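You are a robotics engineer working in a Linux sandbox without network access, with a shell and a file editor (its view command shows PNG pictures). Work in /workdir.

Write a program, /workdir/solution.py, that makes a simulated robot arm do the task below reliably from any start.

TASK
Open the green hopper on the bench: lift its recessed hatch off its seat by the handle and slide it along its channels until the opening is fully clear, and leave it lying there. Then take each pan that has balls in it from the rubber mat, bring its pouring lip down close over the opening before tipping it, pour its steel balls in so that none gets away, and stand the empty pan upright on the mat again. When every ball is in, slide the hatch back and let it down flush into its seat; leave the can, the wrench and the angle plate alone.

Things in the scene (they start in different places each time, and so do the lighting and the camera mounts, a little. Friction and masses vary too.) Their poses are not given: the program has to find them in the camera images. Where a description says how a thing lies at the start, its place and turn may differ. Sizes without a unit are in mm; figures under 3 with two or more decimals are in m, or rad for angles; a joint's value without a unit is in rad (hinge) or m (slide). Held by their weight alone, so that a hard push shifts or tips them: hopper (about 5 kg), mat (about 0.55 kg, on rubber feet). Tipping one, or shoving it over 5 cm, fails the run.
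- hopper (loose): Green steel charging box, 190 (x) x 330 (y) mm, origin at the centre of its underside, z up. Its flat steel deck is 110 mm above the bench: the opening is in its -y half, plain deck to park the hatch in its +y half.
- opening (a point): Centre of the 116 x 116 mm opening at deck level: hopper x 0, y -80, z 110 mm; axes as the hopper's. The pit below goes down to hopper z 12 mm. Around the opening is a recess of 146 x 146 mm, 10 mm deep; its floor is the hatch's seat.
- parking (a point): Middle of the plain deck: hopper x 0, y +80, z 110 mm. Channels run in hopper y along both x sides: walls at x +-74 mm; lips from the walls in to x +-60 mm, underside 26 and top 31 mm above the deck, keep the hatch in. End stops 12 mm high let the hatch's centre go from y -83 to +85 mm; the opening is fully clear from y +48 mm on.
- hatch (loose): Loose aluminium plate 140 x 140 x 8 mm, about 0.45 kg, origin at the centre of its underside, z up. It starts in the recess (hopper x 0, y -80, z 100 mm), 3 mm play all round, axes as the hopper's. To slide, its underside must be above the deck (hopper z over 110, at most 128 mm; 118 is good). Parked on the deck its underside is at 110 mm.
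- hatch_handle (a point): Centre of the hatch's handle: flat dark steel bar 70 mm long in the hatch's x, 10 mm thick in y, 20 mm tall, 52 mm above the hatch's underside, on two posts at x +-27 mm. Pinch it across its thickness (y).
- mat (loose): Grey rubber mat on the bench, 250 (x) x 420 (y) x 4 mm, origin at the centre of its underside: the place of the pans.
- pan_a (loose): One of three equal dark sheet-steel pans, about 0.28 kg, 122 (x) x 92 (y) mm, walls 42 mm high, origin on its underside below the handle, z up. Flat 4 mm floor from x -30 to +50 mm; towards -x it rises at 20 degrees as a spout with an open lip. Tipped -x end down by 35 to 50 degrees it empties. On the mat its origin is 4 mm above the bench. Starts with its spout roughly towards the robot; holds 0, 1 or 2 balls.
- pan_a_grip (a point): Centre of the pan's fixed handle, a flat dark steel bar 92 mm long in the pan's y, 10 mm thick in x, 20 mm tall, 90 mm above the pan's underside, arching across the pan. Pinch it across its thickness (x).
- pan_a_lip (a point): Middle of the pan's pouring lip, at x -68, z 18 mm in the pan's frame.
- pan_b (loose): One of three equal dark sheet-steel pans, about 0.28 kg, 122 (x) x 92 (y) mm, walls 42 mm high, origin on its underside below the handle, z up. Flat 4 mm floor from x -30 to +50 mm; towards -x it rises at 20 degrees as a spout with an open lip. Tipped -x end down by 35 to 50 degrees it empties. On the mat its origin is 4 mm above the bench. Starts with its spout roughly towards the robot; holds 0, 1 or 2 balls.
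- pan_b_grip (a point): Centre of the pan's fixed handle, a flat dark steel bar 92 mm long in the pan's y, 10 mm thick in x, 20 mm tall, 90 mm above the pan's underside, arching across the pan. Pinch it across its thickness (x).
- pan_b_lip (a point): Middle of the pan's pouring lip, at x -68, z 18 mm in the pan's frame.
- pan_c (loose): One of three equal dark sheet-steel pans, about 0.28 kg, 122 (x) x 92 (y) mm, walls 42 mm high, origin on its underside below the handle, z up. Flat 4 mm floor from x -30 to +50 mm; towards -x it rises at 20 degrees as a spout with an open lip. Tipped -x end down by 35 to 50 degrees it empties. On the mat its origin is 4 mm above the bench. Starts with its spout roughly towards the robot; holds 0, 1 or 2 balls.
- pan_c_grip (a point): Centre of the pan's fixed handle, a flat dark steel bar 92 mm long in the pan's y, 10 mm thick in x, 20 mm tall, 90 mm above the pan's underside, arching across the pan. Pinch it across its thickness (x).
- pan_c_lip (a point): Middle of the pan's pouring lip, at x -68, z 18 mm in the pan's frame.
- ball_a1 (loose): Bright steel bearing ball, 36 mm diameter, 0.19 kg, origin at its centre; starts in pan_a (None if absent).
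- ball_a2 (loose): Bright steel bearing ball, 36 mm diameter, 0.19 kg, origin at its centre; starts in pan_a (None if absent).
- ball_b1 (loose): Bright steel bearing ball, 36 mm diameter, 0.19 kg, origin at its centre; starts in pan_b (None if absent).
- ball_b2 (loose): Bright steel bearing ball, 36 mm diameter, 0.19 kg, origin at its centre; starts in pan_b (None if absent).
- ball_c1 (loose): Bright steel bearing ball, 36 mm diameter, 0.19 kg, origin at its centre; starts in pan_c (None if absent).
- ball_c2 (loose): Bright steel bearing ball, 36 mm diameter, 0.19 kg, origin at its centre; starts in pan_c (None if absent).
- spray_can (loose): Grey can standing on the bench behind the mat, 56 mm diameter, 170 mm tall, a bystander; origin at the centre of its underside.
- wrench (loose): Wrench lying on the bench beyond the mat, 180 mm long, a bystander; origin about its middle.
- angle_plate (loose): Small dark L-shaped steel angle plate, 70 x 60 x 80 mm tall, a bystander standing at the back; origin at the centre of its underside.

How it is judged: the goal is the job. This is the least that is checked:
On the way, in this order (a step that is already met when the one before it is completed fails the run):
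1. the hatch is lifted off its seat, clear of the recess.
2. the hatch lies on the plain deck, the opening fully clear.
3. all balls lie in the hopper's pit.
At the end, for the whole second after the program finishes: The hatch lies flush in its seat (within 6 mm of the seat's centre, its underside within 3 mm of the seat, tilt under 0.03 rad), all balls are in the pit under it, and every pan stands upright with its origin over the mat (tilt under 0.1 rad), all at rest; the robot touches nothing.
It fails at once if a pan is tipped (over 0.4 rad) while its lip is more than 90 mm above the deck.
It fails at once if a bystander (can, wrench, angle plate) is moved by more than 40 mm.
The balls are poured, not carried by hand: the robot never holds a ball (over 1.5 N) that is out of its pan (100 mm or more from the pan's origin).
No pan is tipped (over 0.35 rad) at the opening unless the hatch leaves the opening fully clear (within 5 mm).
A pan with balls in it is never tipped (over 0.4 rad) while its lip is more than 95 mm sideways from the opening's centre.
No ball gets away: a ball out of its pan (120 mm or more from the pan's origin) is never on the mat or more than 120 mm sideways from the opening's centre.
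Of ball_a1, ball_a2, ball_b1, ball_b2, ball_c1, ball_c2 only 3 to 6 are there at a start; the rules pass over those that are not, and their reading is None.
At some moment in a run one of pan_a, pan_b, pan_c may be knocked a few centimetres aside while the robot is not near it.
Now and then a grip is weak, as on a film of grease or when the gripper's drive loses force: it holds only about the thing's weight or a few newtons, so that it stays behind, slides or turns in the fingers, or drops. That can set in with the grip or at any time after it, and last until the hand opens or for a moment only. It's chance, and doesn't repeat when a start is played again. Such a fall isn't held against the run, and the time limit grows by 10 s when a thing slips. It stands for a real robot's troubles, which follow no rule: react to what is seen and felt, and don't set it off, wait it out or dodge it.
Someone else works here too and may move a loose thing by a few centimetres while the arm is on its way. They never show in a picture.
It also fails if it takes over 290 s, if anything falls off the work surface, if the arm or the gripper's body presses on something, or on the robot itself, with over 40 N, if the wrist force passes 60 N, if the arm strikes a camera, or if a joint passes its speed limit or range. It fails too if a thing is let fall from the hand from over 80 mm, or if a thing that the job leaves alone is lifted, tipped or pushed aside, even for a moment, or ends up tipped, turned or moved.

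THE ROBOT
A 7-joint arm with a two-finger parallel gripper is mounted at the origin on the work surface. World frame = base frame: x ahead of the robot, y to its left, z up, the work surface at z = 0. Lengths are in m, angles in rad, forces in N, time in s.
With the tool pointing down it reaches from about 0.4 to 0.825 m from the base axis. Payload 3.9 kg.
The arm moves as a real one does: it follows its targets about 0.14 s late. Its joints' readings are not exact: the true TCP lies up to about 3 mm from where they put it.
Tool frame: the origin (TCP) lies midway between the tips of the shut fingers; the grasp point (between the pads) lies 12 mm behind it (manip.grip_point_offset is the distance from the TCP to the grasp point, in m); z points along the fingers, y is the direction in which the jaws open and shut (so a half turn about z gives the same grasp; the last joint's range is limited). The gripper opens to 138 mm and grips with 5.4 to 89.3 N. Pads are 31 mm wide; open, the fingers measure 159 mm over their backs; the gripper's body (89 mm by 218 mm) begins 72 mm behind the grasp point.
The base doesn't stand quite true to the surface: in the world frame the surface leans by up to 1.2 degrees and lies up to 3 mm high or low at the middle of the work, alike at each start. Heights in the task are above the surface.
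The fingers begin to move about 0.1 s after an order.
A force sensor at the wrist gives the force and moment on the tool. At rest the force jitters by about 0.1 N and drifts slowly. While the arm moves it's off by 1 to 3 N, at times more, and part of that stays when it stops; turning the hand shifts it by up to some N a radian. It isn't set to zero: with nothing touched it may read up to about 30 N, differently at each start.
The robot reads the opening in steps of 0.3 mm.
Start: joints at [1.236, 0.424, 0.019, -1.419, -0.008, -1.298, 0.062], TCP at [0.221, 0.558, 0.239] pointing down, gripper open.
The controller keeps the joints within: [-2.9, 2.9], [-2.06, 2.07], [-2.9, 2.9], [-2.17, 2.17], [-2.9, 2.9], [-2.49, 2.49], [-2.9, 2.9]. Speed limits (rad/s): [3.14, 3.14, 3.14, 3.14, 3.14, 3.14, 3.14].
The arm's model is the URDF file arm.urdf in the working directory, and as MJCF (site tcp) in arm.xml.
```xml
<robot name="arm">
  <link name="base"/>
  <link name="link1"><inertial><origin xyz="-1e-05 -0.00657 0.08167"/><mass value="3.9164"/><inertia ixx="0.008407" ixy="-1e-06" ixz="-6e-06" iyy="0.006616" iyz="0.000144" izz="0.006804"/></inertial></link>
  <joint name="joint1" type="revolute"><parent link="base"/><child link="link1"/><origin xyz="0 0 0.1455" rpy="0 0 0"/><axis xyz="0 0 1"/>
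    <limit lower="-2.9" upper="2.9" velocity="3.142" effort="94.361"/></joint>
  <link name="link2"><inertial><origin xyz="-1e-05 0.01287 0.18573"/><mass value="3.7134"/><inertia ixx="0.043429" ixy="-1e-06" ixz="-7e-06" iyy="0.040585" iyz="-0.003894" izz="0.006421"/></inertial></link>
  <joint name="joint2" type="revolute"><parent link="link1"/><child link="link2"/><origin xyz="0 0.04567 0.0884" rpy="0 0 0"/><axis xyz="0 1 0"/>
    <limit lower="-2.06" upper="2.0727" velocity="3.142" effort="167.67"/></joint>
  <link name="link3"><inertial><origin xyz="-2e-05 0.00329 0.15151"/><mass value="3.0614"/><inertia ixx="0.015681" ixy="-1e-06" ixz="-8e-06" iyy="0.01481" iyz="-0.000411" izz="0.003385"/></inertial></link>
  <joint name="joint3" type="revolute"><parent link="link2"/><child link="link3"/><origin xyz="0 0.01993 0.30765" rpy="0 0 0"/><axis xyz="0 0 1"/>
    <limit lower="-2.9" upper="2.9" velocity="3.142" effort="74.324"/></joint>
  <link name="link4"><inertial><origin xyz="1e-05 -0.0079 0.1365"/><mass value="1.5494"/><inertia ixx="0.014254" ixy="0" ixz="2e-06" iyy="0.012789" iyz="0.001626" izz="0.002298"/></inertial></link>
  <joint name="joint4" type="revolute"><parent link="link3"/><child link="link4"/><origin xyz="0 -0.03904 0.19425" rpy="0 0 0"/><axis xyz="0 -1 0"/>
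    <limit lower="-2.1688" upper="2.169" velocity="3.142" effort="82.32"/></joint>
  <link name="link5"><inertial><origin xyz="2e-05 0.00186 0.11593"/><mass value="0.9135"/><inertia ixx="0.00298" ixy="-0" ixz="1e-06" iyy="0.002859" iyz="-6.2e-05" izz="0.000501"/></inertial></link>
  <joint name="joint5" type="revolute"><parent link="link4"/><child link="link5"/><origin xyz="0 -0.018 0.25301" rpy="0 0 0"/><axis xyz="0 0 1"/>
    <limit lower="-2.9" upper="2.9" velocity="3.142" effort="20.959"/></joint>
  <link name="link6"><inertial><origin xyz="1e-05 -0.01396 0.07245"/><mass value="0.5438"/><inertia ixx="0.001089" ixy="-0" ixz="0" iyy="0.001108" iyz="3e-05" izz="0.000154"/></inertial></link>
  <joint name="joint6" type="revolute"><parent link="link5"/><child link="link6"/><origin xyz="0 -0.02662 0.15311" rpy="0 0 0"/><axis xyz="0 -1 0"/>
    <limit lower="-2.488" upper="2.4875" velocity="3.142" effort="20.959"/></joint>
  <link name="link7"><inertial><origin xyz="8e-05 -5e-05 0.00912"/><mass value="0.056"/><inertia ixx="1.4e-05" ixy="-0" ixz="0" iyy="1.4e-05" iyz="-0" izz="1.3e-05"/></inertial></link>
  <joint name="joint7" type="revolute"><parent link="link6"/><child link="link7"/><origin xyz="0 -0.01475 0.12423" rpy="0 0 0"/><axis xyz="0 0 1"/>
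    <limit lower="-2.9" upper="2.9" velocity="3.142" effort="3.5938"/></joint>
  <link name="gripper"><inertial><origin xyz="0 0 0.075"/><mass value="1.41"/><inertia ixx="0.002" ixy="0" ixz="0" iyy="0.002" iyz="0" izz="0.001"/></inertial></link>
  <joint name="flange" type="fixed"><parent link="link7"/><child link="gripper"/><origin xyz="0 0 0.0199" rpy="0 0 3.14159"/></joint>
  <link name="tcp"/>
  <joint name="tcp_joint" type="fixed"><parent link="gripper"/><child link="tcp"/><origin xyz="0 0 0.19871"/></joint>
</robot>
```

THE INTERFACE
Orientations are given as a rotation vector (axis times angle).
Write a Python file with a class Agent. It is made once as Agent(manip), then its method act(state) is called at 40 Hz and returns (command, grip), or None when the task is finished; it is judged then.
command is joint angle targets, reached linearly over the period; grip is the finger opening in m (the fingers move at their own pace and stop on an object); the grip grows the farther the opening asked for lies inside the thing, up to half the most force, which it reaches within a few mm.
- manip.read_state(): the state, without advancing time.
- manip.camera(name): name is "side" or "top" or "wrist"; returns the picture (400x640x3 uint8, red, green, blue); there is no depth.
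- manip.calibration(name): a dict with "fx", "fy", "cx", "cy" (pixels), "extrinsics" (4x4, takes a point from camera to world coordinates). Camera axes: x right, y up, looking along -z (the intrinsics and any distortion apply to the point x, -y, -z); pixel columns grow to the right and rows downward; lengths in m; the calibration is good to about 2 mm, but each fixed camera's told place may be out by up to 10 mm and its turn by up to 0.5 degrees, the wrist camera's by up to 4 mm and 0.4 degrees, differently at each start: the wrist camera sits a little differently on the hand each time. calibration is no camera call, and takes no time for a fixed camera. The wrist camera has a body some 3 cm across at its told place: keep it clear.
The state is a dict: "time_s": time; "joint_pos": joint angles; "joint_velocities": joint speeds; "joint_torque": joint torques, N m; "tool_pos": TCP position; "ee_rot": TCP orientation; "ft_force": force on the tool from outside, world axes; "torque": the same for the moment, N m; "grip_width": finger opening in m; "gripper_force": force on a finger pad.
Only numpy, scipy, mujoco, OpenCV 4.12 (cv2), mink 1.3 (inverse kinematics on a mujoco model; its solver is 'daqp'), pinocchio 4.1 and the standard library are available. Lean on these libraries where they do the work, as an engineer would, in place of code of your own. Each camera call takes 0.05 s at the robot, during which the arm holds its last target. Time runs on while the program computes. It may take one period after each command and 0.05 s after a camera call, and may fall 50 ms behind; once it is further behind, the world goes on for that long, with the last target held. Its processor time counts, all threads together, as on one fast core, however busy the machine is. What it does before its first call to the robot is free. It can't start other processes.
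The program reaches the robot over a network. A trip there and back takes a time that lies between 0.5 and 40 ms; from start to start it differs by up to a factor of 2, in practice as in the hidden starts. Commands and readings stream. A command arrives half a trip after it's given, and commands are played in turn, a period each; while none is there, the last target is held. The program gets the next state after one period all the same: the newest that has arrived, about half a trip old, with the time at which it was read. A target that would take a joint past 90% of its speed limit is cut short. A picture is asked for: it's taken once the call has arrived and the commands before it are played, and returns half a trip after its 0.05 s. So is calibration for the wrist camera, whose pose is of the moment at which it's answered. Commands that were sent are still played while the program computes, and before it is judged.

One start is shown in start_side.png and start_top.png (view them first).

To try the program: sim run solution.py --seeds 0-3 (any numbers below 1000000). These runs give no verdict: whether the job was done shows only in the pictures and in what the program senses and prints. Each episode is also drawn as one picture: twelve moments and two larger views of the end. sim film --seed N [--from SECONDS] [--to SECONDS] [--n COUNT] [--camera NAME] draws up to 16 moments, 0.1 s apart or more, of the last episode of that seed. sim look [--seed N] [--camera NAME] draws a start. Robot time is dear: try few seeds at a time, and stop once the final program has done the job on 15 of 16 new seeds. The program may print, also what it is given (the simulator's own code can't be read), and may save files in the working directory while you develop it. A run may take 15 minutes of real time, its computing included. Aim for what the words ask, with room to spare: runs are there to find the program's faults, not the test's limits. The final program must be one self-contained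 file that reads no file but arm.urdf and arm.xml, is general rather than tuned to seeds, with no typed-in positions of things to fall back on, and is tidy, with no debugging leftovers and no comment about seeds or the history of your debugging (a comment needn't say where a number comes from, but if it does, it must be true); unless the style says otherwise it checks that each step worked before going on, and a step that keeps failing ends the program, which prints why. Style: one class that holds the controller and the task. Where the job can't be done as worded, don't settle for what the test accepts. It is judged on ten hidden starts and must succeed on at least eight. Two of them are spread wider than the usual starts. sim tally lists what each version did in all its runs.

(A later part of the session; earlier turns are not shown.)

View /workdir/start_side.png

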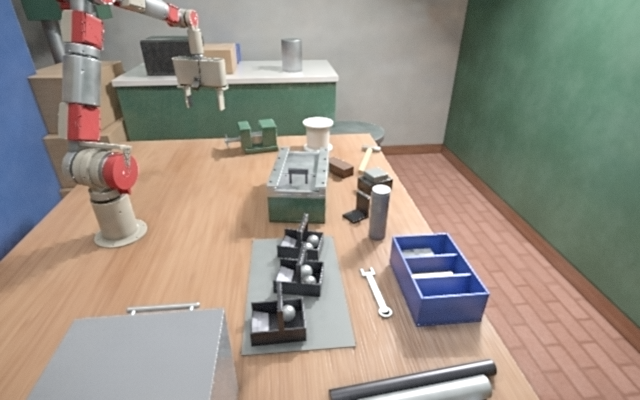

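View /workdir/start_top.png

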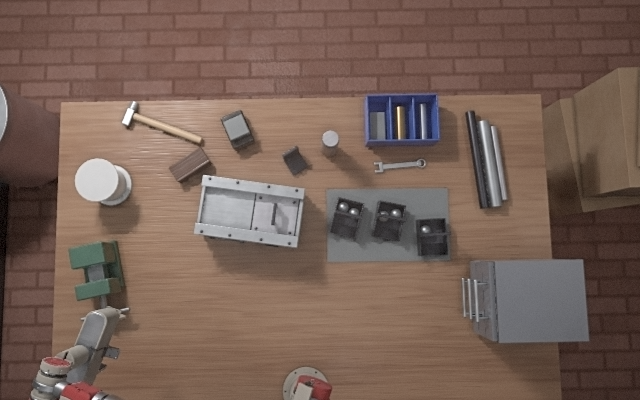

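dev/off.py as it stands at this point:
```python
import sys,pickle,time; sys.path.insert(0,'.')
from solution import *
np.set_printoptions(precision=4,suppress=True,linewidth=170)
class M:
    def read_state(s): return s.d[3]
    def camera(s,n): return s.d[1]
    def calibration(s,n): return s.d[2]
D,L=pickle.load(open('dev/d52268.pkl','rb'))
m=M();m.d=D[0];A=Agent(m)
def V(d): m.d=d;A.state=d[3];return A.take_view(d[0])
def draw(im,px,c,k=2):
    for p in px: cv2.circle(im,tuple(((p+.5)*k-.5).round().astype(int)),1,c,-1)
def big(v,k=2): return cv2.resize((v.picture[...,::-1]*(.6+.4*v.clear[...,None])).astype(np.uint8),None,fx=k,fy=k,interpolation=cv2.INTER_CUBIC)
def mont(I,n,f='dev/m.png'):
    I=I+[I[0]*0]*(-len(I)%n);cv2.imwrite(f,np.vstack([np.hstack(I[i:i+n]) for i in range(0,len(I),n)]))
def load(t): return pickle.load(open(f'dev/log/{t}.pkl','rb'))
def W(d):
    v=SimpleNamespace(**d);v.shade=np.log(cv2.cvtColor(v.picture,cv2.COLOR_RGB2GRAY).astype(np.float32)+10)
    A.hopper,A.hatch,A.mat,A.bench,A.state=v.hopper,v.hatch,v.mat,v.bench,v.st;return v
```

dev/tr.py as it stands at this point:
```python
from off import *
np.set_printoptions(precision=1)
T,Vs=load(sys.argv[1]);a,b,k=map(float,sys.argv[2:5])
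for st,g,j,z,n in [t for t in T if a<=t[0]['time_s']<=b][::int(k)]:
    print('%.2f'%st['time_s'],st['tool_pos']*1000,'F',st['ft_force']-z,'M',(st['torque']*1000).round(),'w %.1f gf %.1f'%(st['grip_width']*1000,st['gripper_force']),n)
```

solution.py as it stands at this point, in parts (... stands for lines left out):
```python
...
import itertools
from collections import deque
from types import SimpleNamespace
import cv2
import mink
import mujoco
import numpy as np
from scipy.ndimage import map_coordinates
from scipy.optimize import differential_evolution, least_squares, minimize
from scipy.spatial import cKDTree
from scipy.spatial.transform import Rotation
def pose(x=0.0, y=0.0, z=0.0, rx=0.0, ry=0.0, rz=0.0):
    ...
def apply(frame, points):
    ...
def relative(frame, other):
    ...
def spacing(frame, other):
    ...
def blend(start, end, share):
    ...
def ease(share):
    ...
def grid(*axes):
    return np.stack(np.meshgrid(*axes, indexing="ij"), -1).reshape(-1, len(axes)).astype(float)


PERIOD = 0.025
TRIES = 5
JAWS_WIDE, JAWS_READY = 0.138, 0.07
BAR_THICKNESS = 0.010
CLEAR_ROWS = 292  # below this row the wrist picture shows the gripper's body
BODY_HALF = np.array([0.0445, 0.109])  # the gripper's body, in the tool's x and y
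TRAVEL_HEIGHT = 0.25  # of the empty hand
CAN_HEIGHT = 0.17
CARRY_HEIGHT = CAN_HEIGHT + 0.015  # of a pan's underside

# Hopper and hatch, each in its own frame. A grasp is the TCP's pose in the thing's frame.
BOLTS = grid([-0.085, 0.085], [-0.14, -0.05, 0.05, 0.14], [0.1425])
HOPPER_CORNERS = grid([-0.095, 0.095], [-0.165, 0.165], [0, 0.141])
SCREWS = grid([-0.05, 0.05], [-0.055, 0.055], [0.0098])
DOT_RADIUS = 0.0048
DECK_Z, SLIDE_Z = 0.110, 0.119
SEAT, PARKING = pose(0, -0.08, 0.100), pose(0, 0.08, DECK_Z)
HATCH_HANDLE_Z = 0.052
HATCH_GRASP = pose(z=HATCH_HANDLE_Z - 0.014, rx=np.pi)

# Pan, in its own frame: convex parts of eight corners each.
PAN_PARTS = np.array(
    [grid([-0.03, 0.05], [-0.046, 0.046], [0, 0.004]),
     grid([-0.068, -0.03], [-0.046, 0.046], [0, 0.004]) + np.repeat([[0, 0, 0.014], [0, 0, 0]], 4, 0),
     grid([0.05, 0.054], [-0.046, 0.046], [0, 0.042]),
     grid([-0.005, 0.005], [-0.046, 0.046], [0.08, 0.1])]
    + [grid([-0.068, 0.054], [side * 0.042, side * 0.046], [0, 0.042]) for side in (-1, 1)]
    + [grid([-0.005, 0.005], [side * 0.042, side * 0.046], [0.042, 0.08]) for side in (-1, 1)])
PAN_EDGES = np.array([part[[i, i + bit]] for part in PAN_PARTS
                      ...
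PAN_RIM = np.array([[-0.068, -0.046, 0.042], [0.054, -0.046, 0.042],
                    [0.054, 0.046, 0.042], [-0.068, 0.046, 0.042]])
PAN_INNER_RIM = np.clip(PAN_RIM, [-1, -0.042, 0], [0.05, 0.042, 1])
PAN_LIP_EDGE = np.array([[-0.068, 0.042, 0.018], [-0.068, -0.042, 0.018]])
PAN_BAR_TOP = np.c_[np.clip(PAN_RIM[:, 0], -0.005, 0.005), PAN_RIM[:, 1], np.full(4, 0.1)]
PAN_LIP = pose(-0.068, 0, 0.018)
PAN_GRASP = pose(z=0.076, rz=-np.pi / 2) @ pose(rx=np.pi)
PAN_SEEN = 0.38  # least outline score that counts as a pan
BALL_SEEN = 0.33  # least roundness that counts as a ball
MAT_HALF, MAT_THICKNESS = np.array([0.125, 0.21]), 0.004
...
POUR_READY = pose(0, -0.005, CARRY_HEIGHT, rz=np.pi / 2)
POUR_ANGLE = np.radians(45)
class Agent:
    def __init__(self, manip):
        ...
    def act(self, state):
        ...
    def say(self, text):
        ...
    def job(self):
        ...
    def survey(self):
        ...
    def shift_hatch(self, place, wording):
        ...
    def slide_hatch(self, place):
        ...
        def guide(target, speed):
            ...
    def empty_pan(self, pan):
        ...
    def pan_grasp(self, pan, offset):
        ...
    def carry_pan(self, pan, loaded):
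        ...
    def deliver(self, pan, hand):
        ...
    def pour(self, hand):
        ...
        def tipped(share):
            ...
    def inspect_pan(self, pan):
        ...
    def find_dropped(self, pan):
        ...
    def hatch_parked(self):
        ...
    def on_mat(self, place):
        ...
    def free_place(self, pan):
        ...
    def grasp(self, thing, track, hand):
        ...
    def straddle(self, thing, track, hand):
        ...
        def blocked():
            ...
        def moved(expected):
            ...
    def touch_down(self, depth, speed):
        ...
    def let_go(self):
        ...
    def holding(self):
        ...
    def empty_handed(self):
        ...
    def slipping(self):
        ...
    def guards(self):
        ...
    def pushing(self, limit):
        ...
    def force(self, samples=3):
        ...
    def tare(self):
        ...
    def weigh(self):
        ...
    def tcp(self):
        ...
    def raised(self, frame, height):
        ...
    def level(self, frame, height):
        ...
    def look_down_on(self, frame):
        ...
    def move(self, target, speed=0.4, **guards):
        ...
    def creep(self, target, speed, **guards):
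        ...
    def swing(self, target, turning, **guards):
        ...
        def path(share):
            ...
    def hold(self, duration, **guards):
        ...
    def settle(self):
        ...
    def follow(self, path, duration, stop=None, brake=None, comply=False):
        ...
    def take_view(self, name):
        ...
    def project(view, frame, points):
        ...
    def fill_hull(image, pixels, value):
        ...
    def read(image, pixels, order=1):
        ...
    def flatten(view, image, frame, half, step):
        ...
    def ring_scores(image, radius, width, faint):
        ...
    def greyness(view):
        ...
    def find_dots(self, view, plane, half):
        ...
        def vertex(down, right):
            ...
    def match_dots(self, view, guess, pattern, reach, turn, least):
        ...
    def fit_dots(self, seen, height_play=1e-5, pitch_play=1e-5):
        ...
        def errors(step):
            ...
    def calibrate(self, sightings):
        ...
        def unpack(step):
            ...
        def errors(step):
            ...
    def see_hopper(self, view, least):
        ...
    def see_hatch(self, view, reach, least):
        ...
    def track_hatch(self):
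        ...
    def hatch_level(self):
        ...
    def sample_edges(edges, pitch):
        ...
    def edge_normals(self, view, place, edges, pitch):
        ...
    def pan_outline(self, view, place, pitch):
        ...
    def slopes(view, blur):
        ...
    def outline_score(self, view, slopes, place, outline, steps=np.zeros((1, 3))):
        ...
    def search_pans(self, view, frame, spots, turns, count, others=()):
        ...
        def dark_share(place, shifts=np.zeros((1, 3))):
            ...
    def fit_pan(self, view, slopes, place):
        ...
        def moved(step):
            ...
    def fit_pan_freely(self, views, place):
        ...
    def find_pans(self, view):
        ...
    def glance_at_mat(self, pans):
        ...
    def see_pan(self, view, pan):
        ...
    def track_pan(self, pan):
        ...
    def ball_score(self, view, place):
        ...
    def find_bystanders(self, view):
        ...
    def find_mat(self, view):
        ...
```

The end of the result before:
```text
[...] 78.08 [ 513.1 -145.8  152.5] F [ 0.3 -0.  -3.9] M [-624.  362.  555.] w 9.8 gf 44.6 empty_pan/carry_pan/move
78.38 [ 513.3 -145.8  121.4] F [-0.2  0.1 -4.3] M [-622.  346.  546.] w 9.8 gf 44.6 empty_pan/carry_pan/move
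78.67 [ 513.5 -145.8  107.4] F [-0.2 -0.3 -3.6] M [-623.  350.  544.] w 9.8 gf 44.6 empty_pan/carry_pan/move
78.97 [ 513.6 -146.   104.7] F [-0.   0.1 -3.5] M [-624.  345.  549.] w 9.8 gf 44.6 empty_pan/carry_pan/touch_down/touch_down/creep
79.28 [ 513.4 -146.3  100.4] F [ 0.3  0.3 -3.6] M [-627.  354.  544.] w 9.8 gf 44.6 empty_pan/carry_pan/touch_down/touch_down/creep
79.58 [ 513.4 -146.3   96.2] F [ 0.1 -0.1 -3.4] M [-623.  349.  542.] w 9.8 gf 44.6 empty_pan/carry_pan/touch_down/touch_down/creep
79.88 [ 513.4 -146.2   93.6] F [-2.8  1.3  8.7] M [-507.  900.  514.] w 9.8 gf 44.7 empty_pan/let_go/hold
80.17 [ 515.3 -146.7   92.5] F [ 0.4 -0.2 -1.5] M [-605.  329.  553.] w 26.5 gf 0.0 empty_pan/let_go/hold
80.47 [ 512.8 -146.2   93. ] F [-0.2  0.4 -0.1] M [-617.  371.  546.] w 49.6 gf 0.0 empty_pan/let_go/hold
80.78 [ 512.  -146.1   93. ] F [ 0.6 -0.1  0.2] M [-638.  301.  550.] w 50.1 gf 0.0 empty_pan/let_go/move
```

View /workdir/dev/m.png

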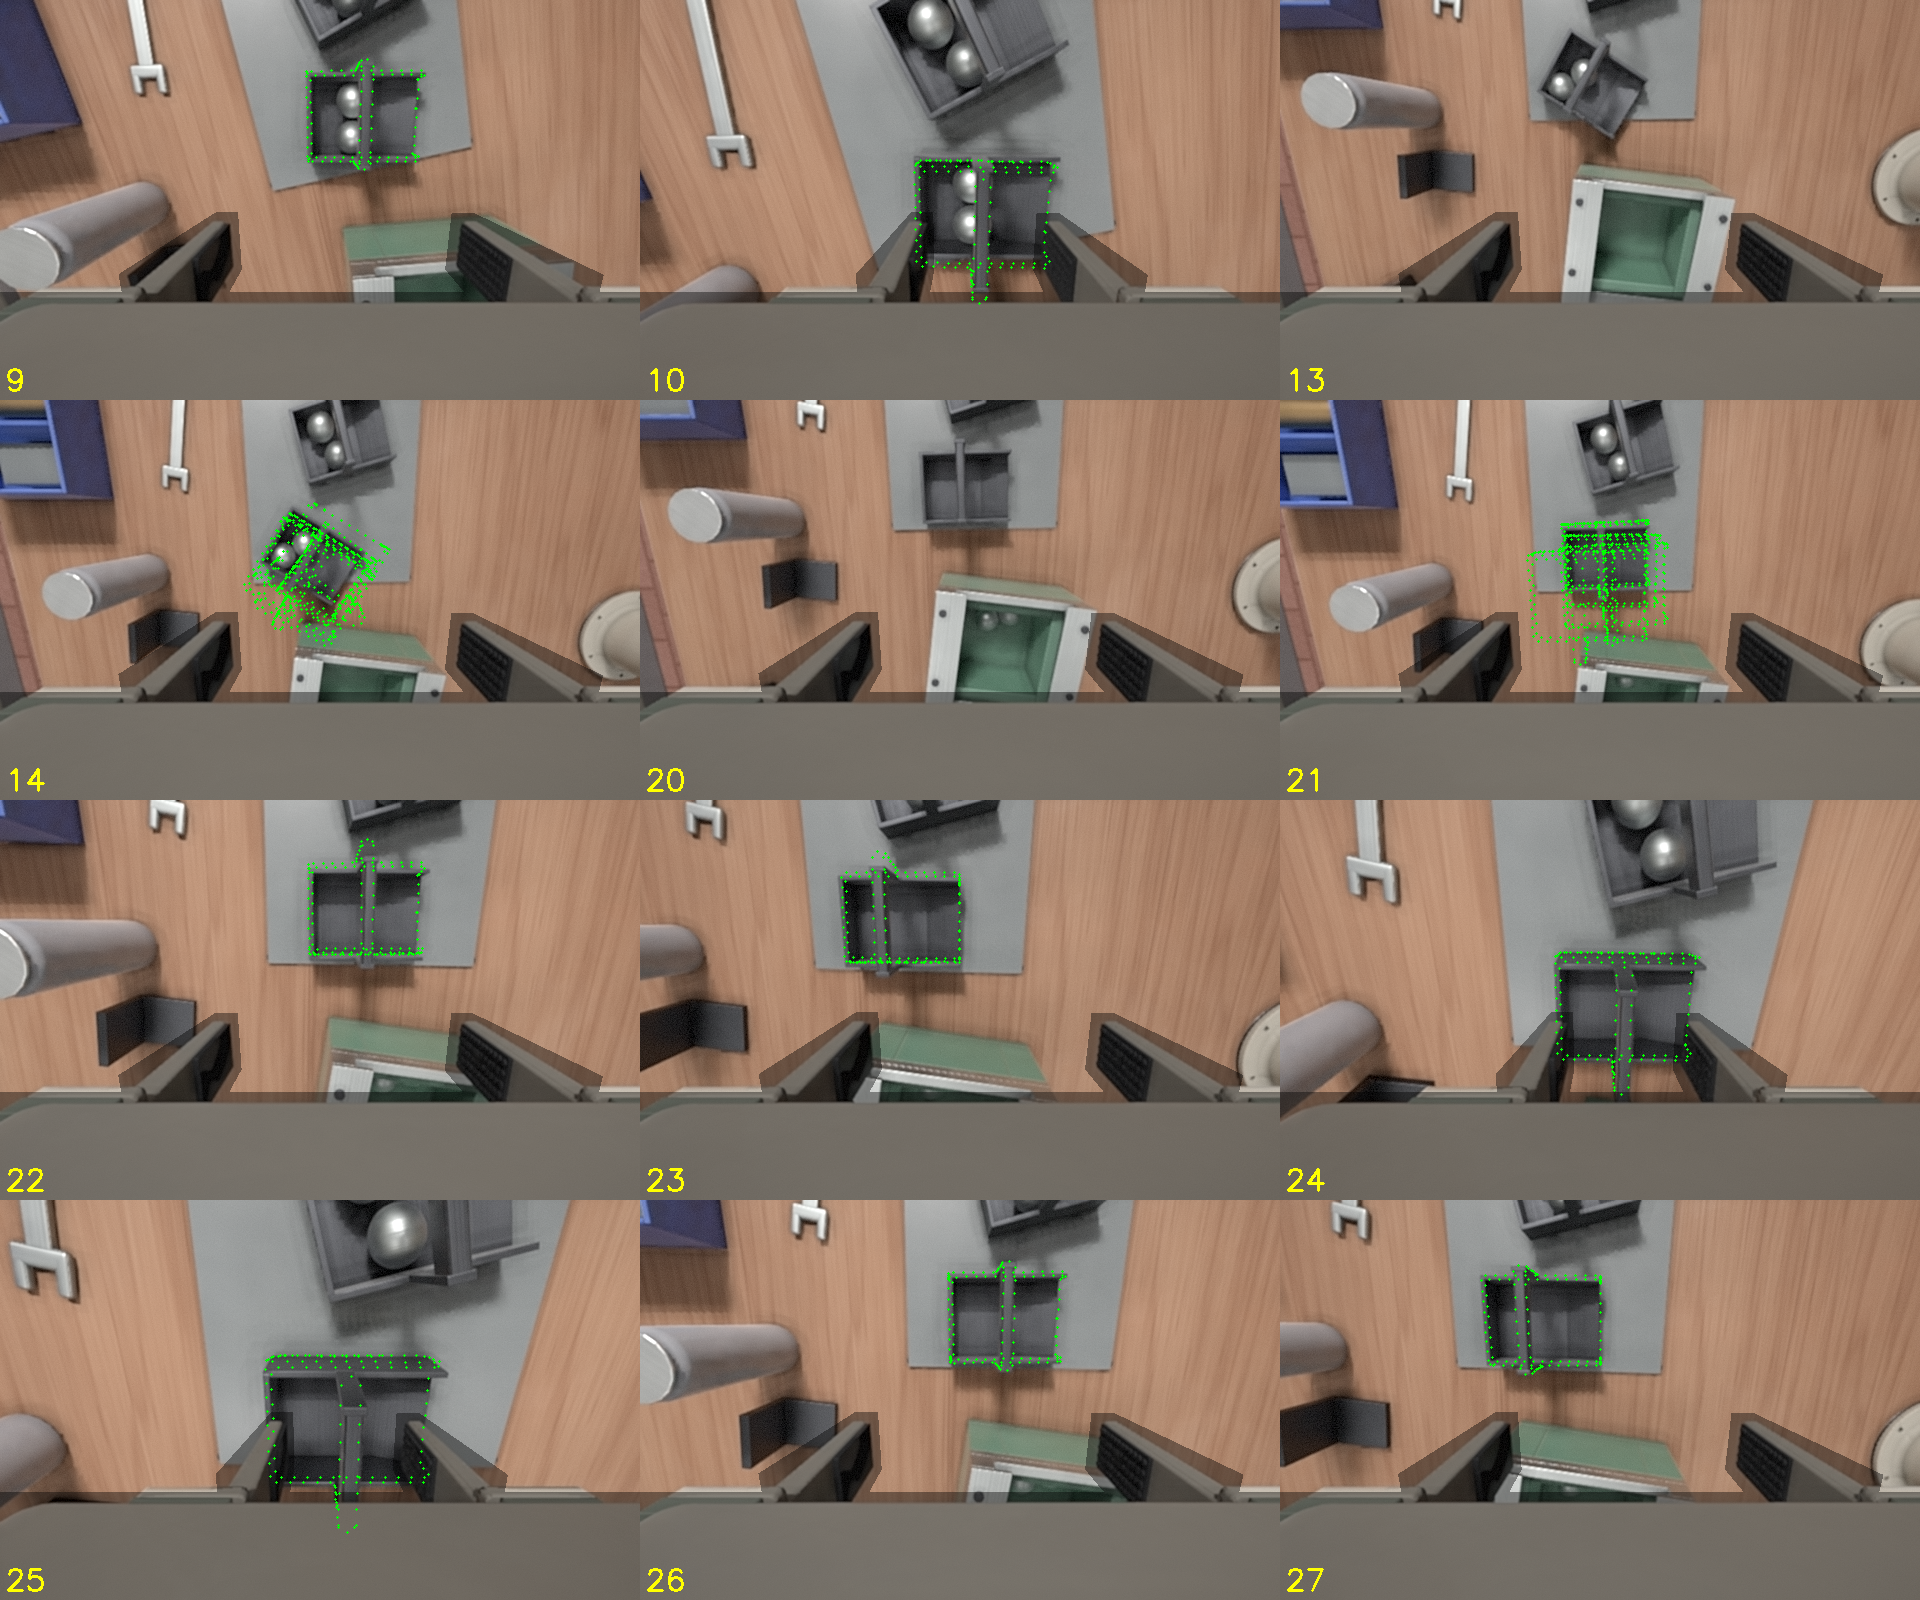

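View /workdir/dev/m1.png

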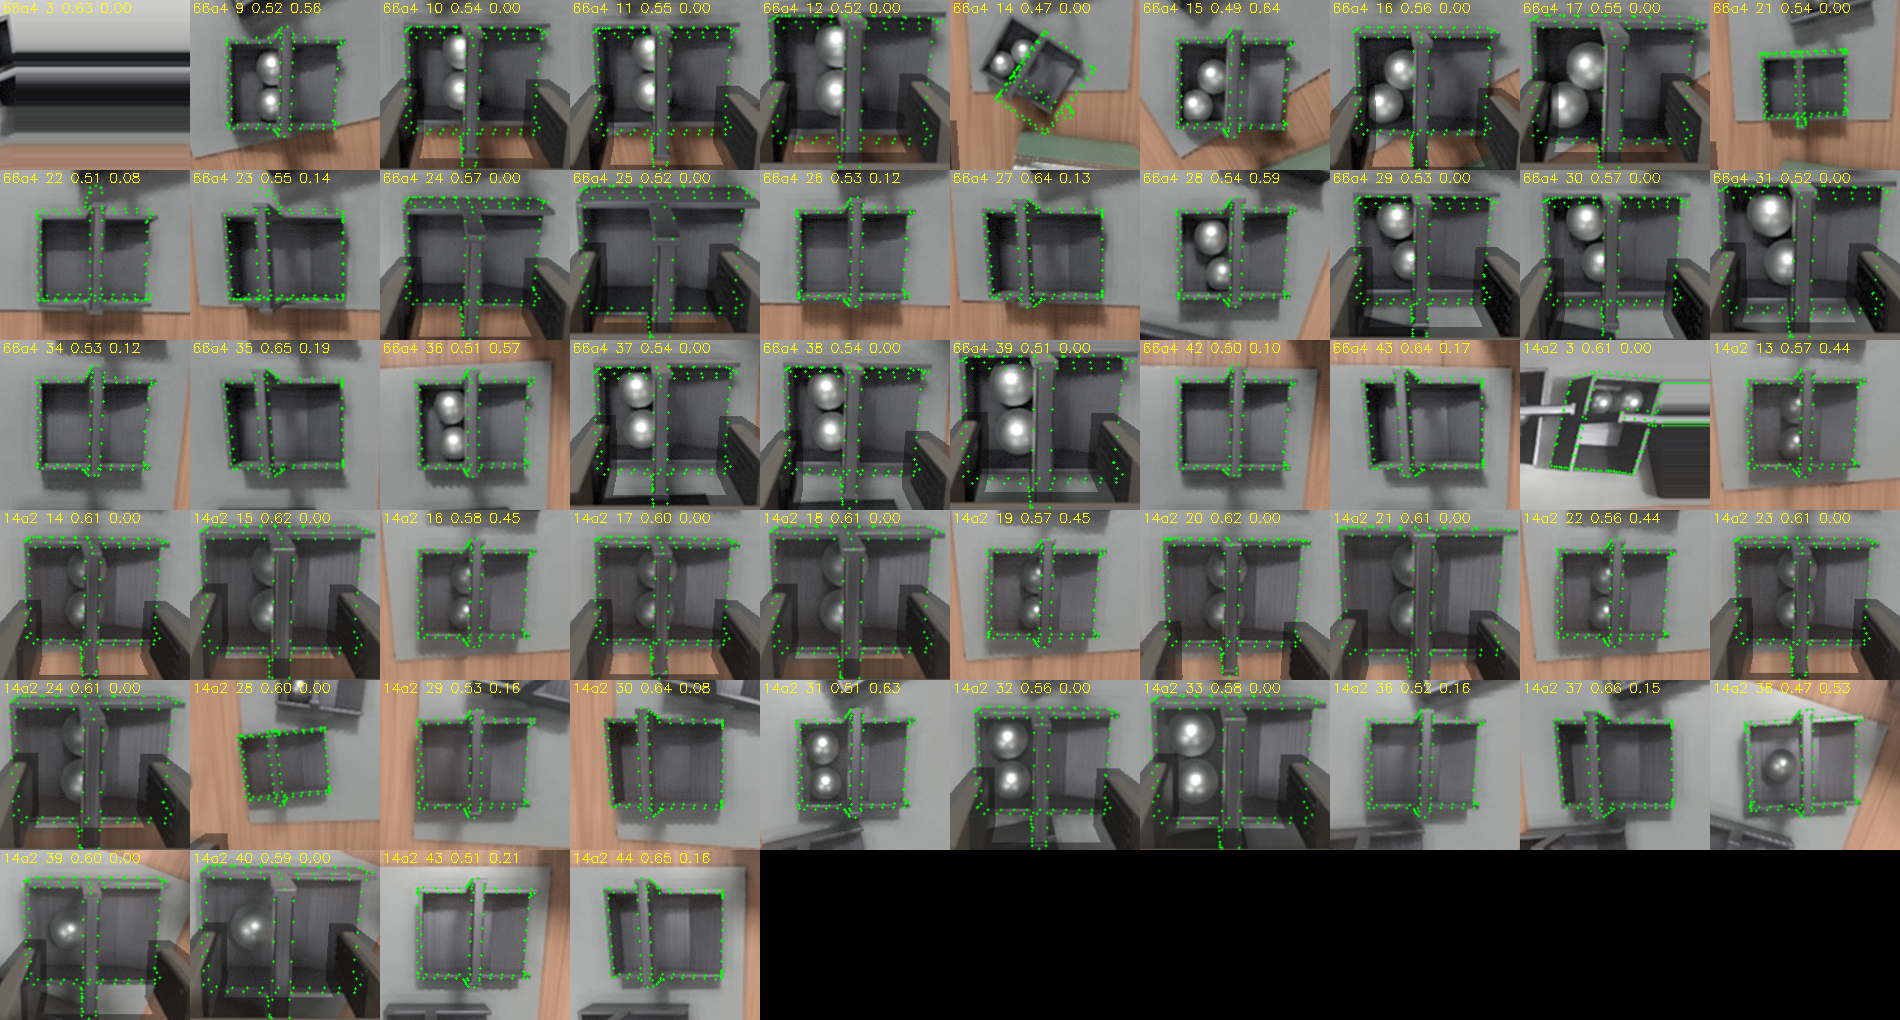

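```bash
cd /workdir; cat > dev/gf.py <<'E'
from off import *
for t in sys.argv[1:]:
    T,_=load(t);k=[(x[0]['time_s'],x[0]['gripper_force'],x[4]) for x in T if x[2]==0 and x[0]['gripper_force']<35]
    print(t,[('%.1f'%a[0],round(a[1]),a[2][-22:]) for a,b in zip(k,[(-9,)]+k) if a[0]-b[0]>1])
E
python3 dev/gf.py 1fd7 48a3 5853 7355 a0f8 fbb8 febe 14a2 66a4; cat > dev/t5.py <<'E'
from off import *
I=[]
for t,i in [('66a4',9),('66a4',10),('66a4',35),('66a4',39),('14a2',17),('14a2',37)]:
    v=W(load(t)[1][i]);p=v.fit[0][0];im=big(v,4);draw(im,A.project(v,p,A.pan_outline(v,p,.008)[0]),(0,255,0),4)
    I.append(cv2.getRectSubPix(im,(640,640),tuple(A.project(v,p,[-.007,0,.04])*4)))
mont(I,3)
E
python3 dev/t5.py
```

View /workdir/dev/m.png

```text
1fd7 []
48a3 []
5853 [('65.2', 26, 'empty_pan/grasp/hold')]
7355 []
a0f8 []
fbb8 []
febe []
14a2 [('22.4', 0, 'slide_hatch/guide/move'), ('47.7', 0, 'pty_pan/carry_pan/move'), ('57.0', 19, 'empty_pan/grasp/hold'), ('65.4', 25, 'empty_pan/grasp/hold'), ('92.4', 0, 'pty_pan/carry_pan/move'), ('193.8', 0, 'slide_hatch/guide/move'), ('201.9', 25, 'shift_hatch/grasp/hold')]
66a4 [('42.0', 0, 'arry_pan/deliver/swing'), ('74.4', 0, 'ty_pan/carry_pan/swing')]
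```

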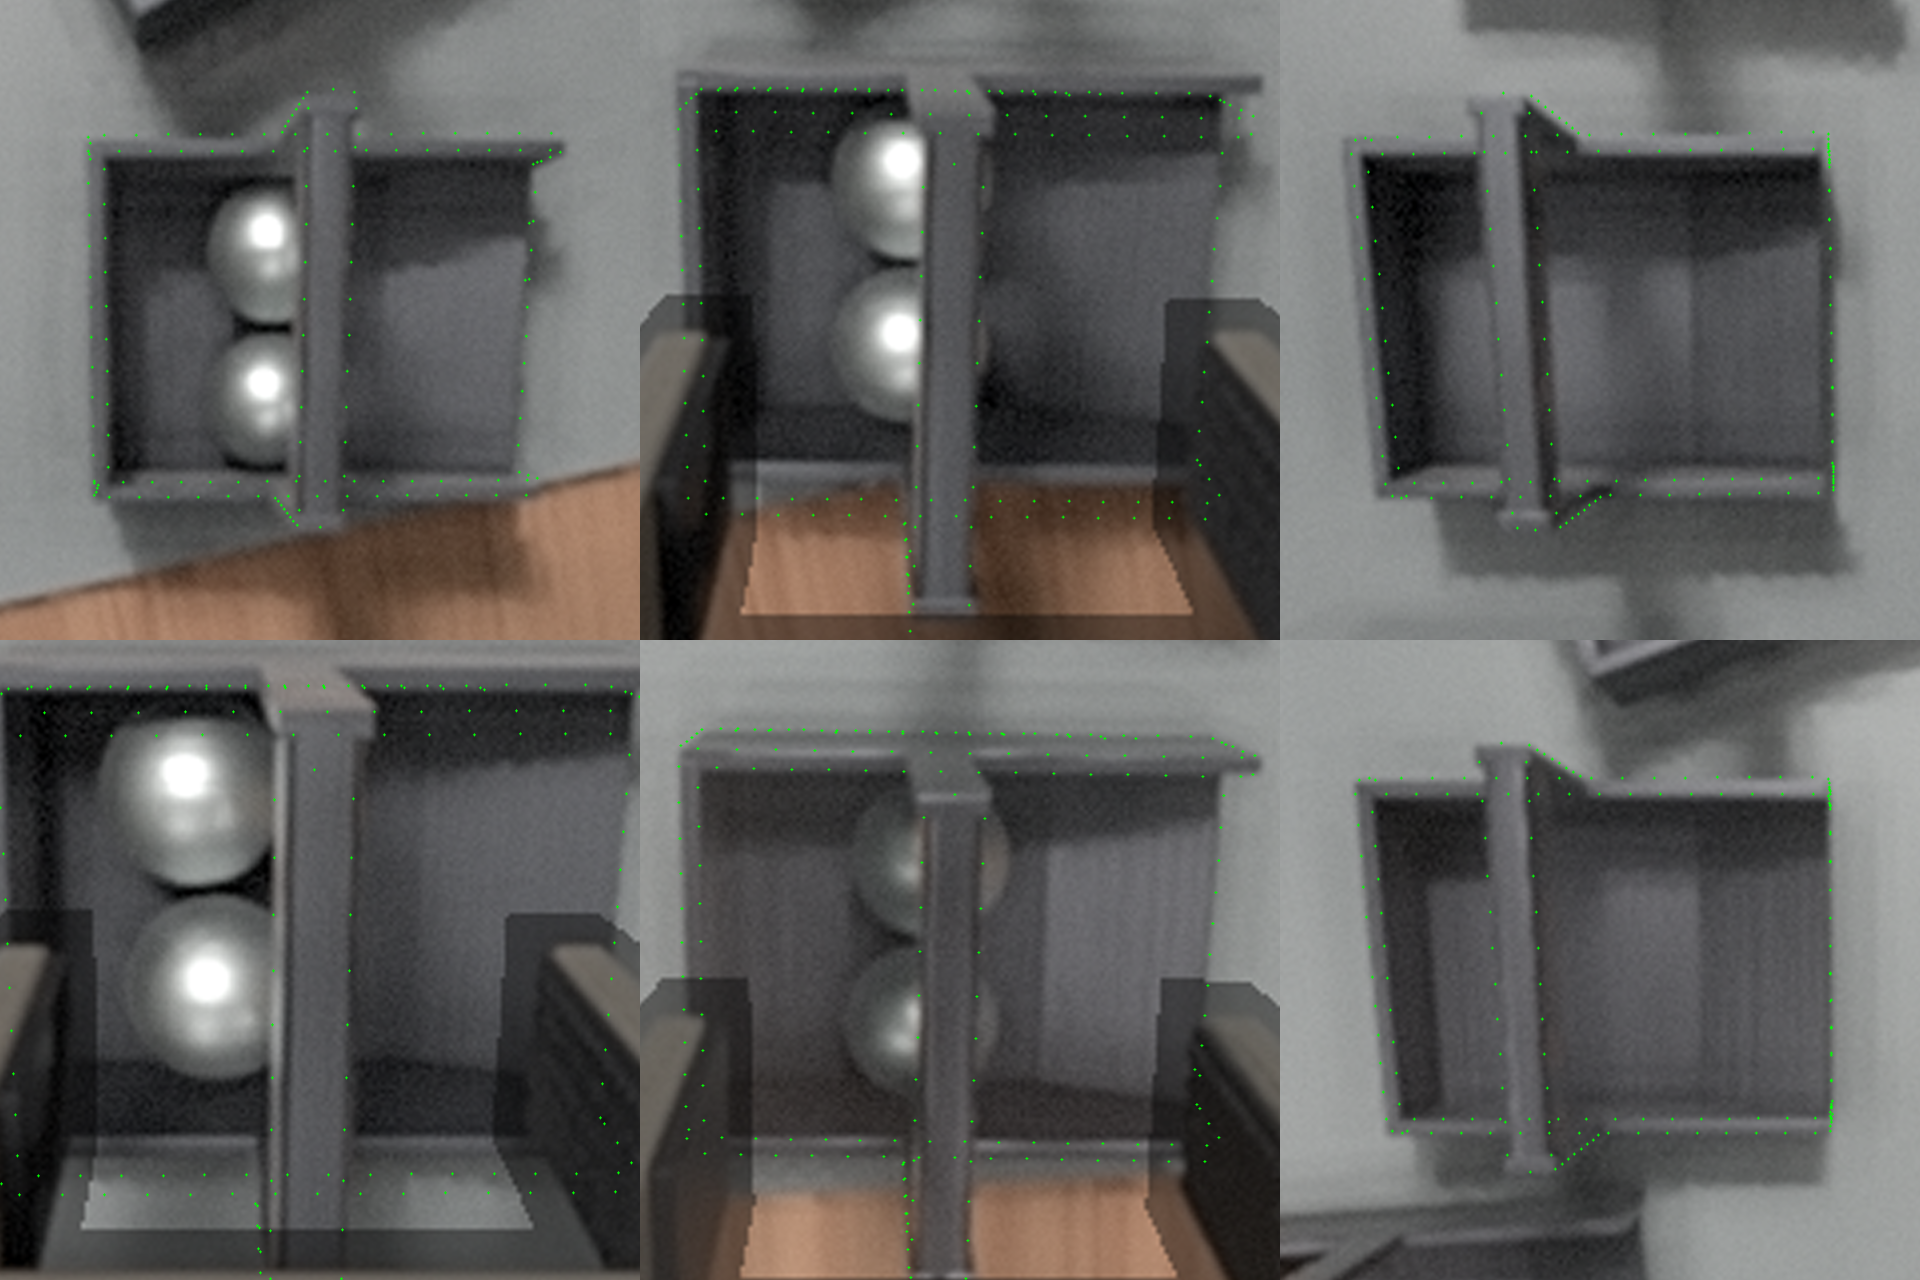

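```bash
cd /workdir; python3 dev/tr.py 5853 65 86 20; python3 dev/tr.py 5853 65 66 3;  sed -i 's/grid(\[-0.03, 0.05\], \[-0.046, 0.046\]/grid([-0.03, 0.05], [-0.042, 0.042]/; s/grid(\[-0.068, -0.03\], \[-0.046, 0.046\]/grid([-0.068, -0.03], [-0.042, 0.042]/' solution.py; cat > dev/t6.py <<'E'
from off import *
np.set_printoptions(precision=1)
for t in sys.argv[1:]:
    T,Vs=load(t);print(t)
    for i,d in enumerate(Vs):
        if i>3 and d['name']=='wrist' and len(d['fit'])==1:
            v=W(d);pan=SimpleNamespace(pose=d['fit'][0][0] if 'ball' in d or d['st']['grip_width']>.1 else P);ok=A.see_pan(v,pan)
            if d['st']['grip_width']>.1: P=pan.pose
            else: print(i,int(ok),relative(P,pan.pose)[[0,1,5]]*1000,end=' ')
    print()
E
python3 dev/t6.py 66a4 14a2 fbb8 1fd7 7355 48a3 a0f8 febe
```

```text
65.00 [519.5 -94.4  80.9] F [-0.3 -0.2  0.5] M [203. 246. 103.] w 11.7 gf 0.5 empty_pan/grasp/hold
65.50 [519.  -94.4  80.8] F [-1.6  0.1  1. ] M [242. 589. 134.] w 10.1 gf 14.1 empty_pan/carry_pan/move
66.00 [518.9 -94.4  80.8] F [ 1.2 -0.4 -0.8] M [119.  69. 104.] w 10.1 gf 14.1 empty_pan/carry_pan/move
66.50 [517.3 -94.   92.3] F [ 0.6 -0.3 -6.3] M [130.  22.  92.] w 9.8 gf 44.5 empty_pan/carry_pan/move
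67.00 [518.7 -94.3  95.7] F [-0.1 -0.2 -7.4] M [117. 120. 100.] w 9.8 gf 44.5 empty_pan/carry_pan/weigh/weigh/hold
67.50 [517.1 -94.2 135.7] F [-0.  -0.3 -9. ] M [143.  64.  93.] w 9.8 gf 44.5 empty_pan/carry_pan/move
68.00 [514.1 -94.  238.1] F [ 0.2 -0.2 -6.5] M [144.  73.  96.] w 9.8 gf 44.5 empty_pan/carry_pan/swing
68.50 [516.7 -74.8 239.4] F [-0.4 -1.4 -7.4] M [ 83. 103. -36.] w 9.8 gf 44.5 empty_pan/carry_pan/swing
69.00 [522.2  19.  241.1] F [-1.3  0.3 -7.5] M [ 154.  392. -482.] w 9.8 gf 44.5 empty_pan/carry_pan/swing
69.50 [532.7 161.8 242.2] F [-2.1 -0.  -7.4] M [ 180.  278. -698.] w 9.8 gf 44.6 empty_pan/carry_pan/swing
70.00 [539.5 281.1 240.6] F [-0.4  1.  -7. ] M [ 181.  257. -726.] w 9.8 gf 44.6 empty_pan/carry_pan/swing
70.50 [544.  319.3 237.3] F [ 0.2  0.7 -6.9] M [  35.  247. -729.] w 9.8 gf 44.5 empty_pan/carry_pan/hold
71.13 [544.5 317.  237.2] F [-1.1  0.2 -6.8] M [ -31.  331. -732.] w 9.8 gf 44.5 empty_pan/carry_pan/pour/move
71.63 [548.2 327.4 221.2] F [-1.   0.2 -8. ] M [  32.  219. -736.] w 9.8 gf 44.5 empty_pan/carry_pan/pour/move
72.13 [547.  330.  207.7] F [-0.6  0.4 -6.7] M [  11.  233. -732.] w 9.8 gf 44.5 empty_pan/carry_pan/pour
72.63 [545.9 328.3 206.5] F [ 0.1  0.5 -7.1] M [ -75.  193. -739.] w 9.8 gf 44.5 empty_pan/carry_pan/pour
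73.13 [545.3 316.6 215.6] F [-0.4 -0.3 -6.8] M [-536.  238. -738.] w 9.8 gf 44.5 empty_pan/carry_pan/pour
73.63 [544.  296.7 213.6] F [-0.6  0.6 -5.9] M [-895.  388. -716.] w 9.8 gf 44.6 empty_pan/carry_pan/pour
74.13 [543.8 277.5 217.3] F [-0.9 -0.3 -3.9] M [-1220.   453.  -706.] w 9.8 gf 44.7 empty_pan/carry_pan/pour
74.63 [545.7 261.9 221.4] F [-0.3 -1.2 -3.5] M [-1602.   397.  -819.] w 9.8 gf 44.7 empty_pan/carry_pan/pour
75.13 [540.5 269.3 218.5] F [-0.9  0.  -3.2] M [-1459.   420.  -722.] w 9.8 gf 44.7 empty_pan/carry_pan/pour/hold
75.63 [540.2 269.8 218.5] F [-0.5 -0.3 -3.1] M [-1471.   421.  -722.] w 9.8 gf 44.7 empty_pan/carry_pan/pour
76.13 [535.9 273.3 212.8] F [-0.7 -1.3 -3.4] M [-1379.   370.  -745.] w 9.8 gf 44.7 empty_pan/carry_pan/pour
76.63 [534.  291.7 221.9] F [-0.4 -0.8 -3.9] M [-876.  319. -724.] w 9.8 gf 44.6 empty_pan/carry_pan/pour
77.13 [529.4 324.1 231.2] F [-0.9 -0.1 -3.1] M [-214.  222. -732.] w 9.8 gf 44.6 empty_pan/carry_pan/pour
77.63 [541.7 320.9 236.5] F [-0.9  0.2 -3.3] M [  59.  263. -724.] w 9.8 gf 44.6 empty_pan/carry_pan/weigh/weigh/hold
78.92 [544.  318.5 237.4] F [-0.8  0.1 -3.3] M [  44.  306. -727.] w 9.8 gf 44.6 empty_pan/carry_pan/swing
79.42 [540.7 286.3 236.6] F [-1.4  0.8 -4.5] M [  80.  326. -736.] w 9.8 gf 44.6 empty_pan/carry_pan/swing
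79.92 [533.3 162.6 238.9] F [-0.8 -0.1 -2.8] M [ 101.  294. -695.] w 9.8 gf 44.6 empty_pan/carry_pan/swing
80.42 [522.4   4.7 239.9] F [ 2.1 -0.6 -4. ] M [   0.  203. -480.] w 9.8 gf 44.6 empty_pan/carry_pan/swing
80.92 [512.8 -85.  239.9] F [ 1.4 -2.  -3.5] M [122. 120. -59.] w 9.8 gf 44.6 empty_pan/carry_pan/swing
81.42 [511.8 -94.  239. ] F [-0.   0.4 -3.3] M [251.  79.  25.] w 9.8 gf 44.6 empty_pan/carry_pan/move
81.92 [516.8 -91.5 221.4] F [-0.9  0.3 -3. ] M [247. 289.  23.] w 9.8 gf 44.6 empty_pan/carry_pan/move
82.42 [517.3 -91.5 168.9] F [ 0.3 -0.5 -2.7] M [193. 108.  16.] w 9.8 gf 44.6 empty_pan/carry_pan/move
82.92 [519.1 -91.5 114.7] F [-0.1  0.4 -3.9] M [208.  98.  24.] w 9.8 gf 44.6 empty_pan/carry_pan/move
83.42 [519.9 -91.9  90.3] F [ 0.   0.  -3.5] M [206. 109.  23.] w 9.8 gf 44.6 empty_pan/carry_pan/move
83.92 [520.2 -91.7  86.4] F [-0.2 -0.1 -3.4] M [185. 112.  17.] w 9.8 gf 44.6 empty_pan/carry_pan/touch_down/touch_down
84.42 [521.  -91.8  83.9] F [-1.6  0.3  1.8] M [296. 248.  13.] w 10.3 gf 2.8 empty_pan/let_go/hold
84.92 [520.4 -91.8  83.6] F [ 0.1 -0.1  0.3] M [193.  47.  21.] w 49.8 gf 0.0 empty_pan/let_go/move
85.42 [517.1 -91.4 112.5] F [1.2 0.5 0.6] M [204.  44.  22.] w 50.1 gf 0.0 empty_pan/let_go/move
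85.96 [508.6 -78.8 146.8] F [ 0.1 -0.5 -1.6] M [165.  67.  11.] w 108.4 gf 0.0 empty_pan/visit_pan/look_down_on/move
65.00 [519.5 -94.4  80.9] F [-0.3 -0.2  0.5] M [203. 246. 103.] w 11.7 gf 0.5 empty_pan/grasp/hold
65.08 [519.  -94.4  80.8] F [-0.8 -0.1  2.6] M [261. 883. 124.] w 10.1 gf 44.6 empty_pan/grasp/hold
65.15 [518.9 -94.4  80.8] F [-1.5  0.1  2.2] M [276. 926. 142.] w 10.1 gf 44.6 empty_pan/grasp/hold
65.22 [518.9 -94.4  80.8] F [-1.5  0.2  2. ] M [278. 908. 159.] w 10.1 gf 44.6 empty_pan/grasp/hold
65.30 [519.  -94.4  80.8] F [-1.6 -0.1  1. ] M [234. 605. 133.] w 10.1 gf 15.2 empty_pan/grasp/hold
65.38 [519.  -94.4  80.8] F [-1.6  0.   0.9] M [230. 588. 136.] w 10.1 gf 14.2 empty_pan/grasp/hold
65.45 [519.  -94.4  80.8] F [-1.7 -0.   0.8] M [230. 592. 133.] w 10.1 gf 14.1 empty_pan/grasp/hold
65.53 [519.  -94.4  80.8] F [-1.7  0.   0.8] M [233. 590. 136.] w 10.1 gf 14.1 empty_pan/carry_pan/move
65.60 [519.  -94.4  80.8] F [-1.6 -0.   0.9] M [232. 593. 136.] w 10.1 gf 14.1 empty_pan/carry_pan/move
65.67 [519.  -94.4  80.8] F [-1.6  0.1  1. ] M [235. 597. 141.] w 10.1 gf 14.1 empty_pan/carry_pan/move
65.75 [519.  -94.4  80.8] F [-1.6  0.1  1.1] M [239. 592. 137.] w 10.1 gf 14.1 empty_pan/carry_pan/move
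65.83 [519.  -94.4  80.8] F [-1.7  0.   1. ] M [235. 594. 132.] w 10.1 gf 14.1 empty_pan/carry_pan/move
65.90 [519.  -94.4  80.8] F [-1.1 -0.1  0.4] M [197. 457. 130.] w 10.1 gf 14.1 empty_pan/carry_pan/move
65.97 [519.  -94.4  80.8] F [ 1.1 -0.5 -1.4] M [115.  89. 129.] w 10.1 gf 14.1 empty_pan/carry_pan/move
66a4
10 1 [ 0.8  1.5 -9. ] 11 1 [ 0.8  1.6 -2.4] 12 1 [1. 1. 0.] 16 1 [  2.2  -0.1 -16.9] 17 1 [  1.5  -0.2 -25.1] 24 1 [ -0.5  -3.7 -19.3] 25 1 [ -0.9  -4.1 -16.9] 29 1 [-0.  1.  0.] 30 1 [-0.   8.8 -5. ] 31 1 [-0.3  0.5 -9.4] 37 1 [-0.4  0.7  4.3] 38 1 [ -0.3   0.9 -12. ] 39 1 [ 0.1  0.5 -1.1] 
14a2
14 1 [ 0.1 -0.3 -8.9] 15 1 [-0.2 -0.5 -5.4] 17 1 [ -0.4  -0.6 -20.1] 18 1 [ -0.5  -0.6 -11.4] 20 1 [-0.4  0.1 -3. ] 21 1 [-0.2 -0.1 -4.8] 23 1 [  0.1   0.5 -13.3] 24 1 [  0.2   0.4 -11.9] 32 1 [ 0.7 -0.1 -4.9] 33 1 [ 0.1 -0.  -6.4] 39 1 [ 1.  -0.3  2.3] 40 1 [ 0.1  0.  -3.5] 
fbb8
12 1 [  2.4   1.5 -31.3] 13 1 [  2.5   0.9 -19.4] 14 1 [  3.3   1.4 -22.3] 21 1 [-3.   0.3 -9.5] 22 1 [0.6 2.4 2.4] 23 1 [0.4 2.3 4.8] 28 1 [-0.3 -0.  -8.3] 29 1 [ 0.1  1.3 -2.9] 30 1 [ 1.   1.9 -1.9] 35 1 [  0.2  -3.6 -27.2] 36 1 [ 2.   2.2 -9.4] 37 1 [  2.6  -1.6 -12.7] 42 1 [ -0.2  -0.1 -16.9] 43 1 [  2.7   2.3 -11.9] 48 1 [ -2.2  -0.5 -14.6] 49 1 [ 0.9  3.1 -8. ] 50 1 [0.7 2.  0.6] 
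1fd7
12 1 [ 0.2 -0.5 -8.9] 13 1 [ 0.2 -0.2 -4.6] 20 1 [ -1.2  -3.  -11.9] 21 1 [ 0.4  0.2 -2. ] 
7355
11 1 [-0.7  1.1 -5.3] 12 1 [  1.5   1.8 -15.3] 17 1 [ 3.6  3.1 -8.8] 18 1 [ 2.6  2.7 -2.5] 
48a3
11 1 [-1.8 -2.1 -8.6] 12 1 [1.1 0.5 0.9] 19 1 [-0.4 -1.5  9.1] 20 1 [ 1.5  0.4 16.6] 27 1 [-0.3 -0.4 -1.4] 28 1 [2.2 1.3 9.2] 
a0f8
12 1 [-0.1  0.5 -6.4] 13 1 [-0.5  0.9  9.9] 21 1 [7.7 1.1 9.3] 22 1 [ 0.5  1.7 -4.3] 29 1 [-0.   0.3 -8.2] 30 1 [-0.6 -0.2 -8. ] 
febe
12 1 [-0.2 -0.7 -5.7] 13 1 [ 0.6 -0.3  4.3] 21 1 [ 0.7 -0.7  6. ] 22 1 [1.  1.1 7. ] 29 1 [-1.7 -0.7 10.3] 30 1 [ 0.6  1.2 11.1]
```

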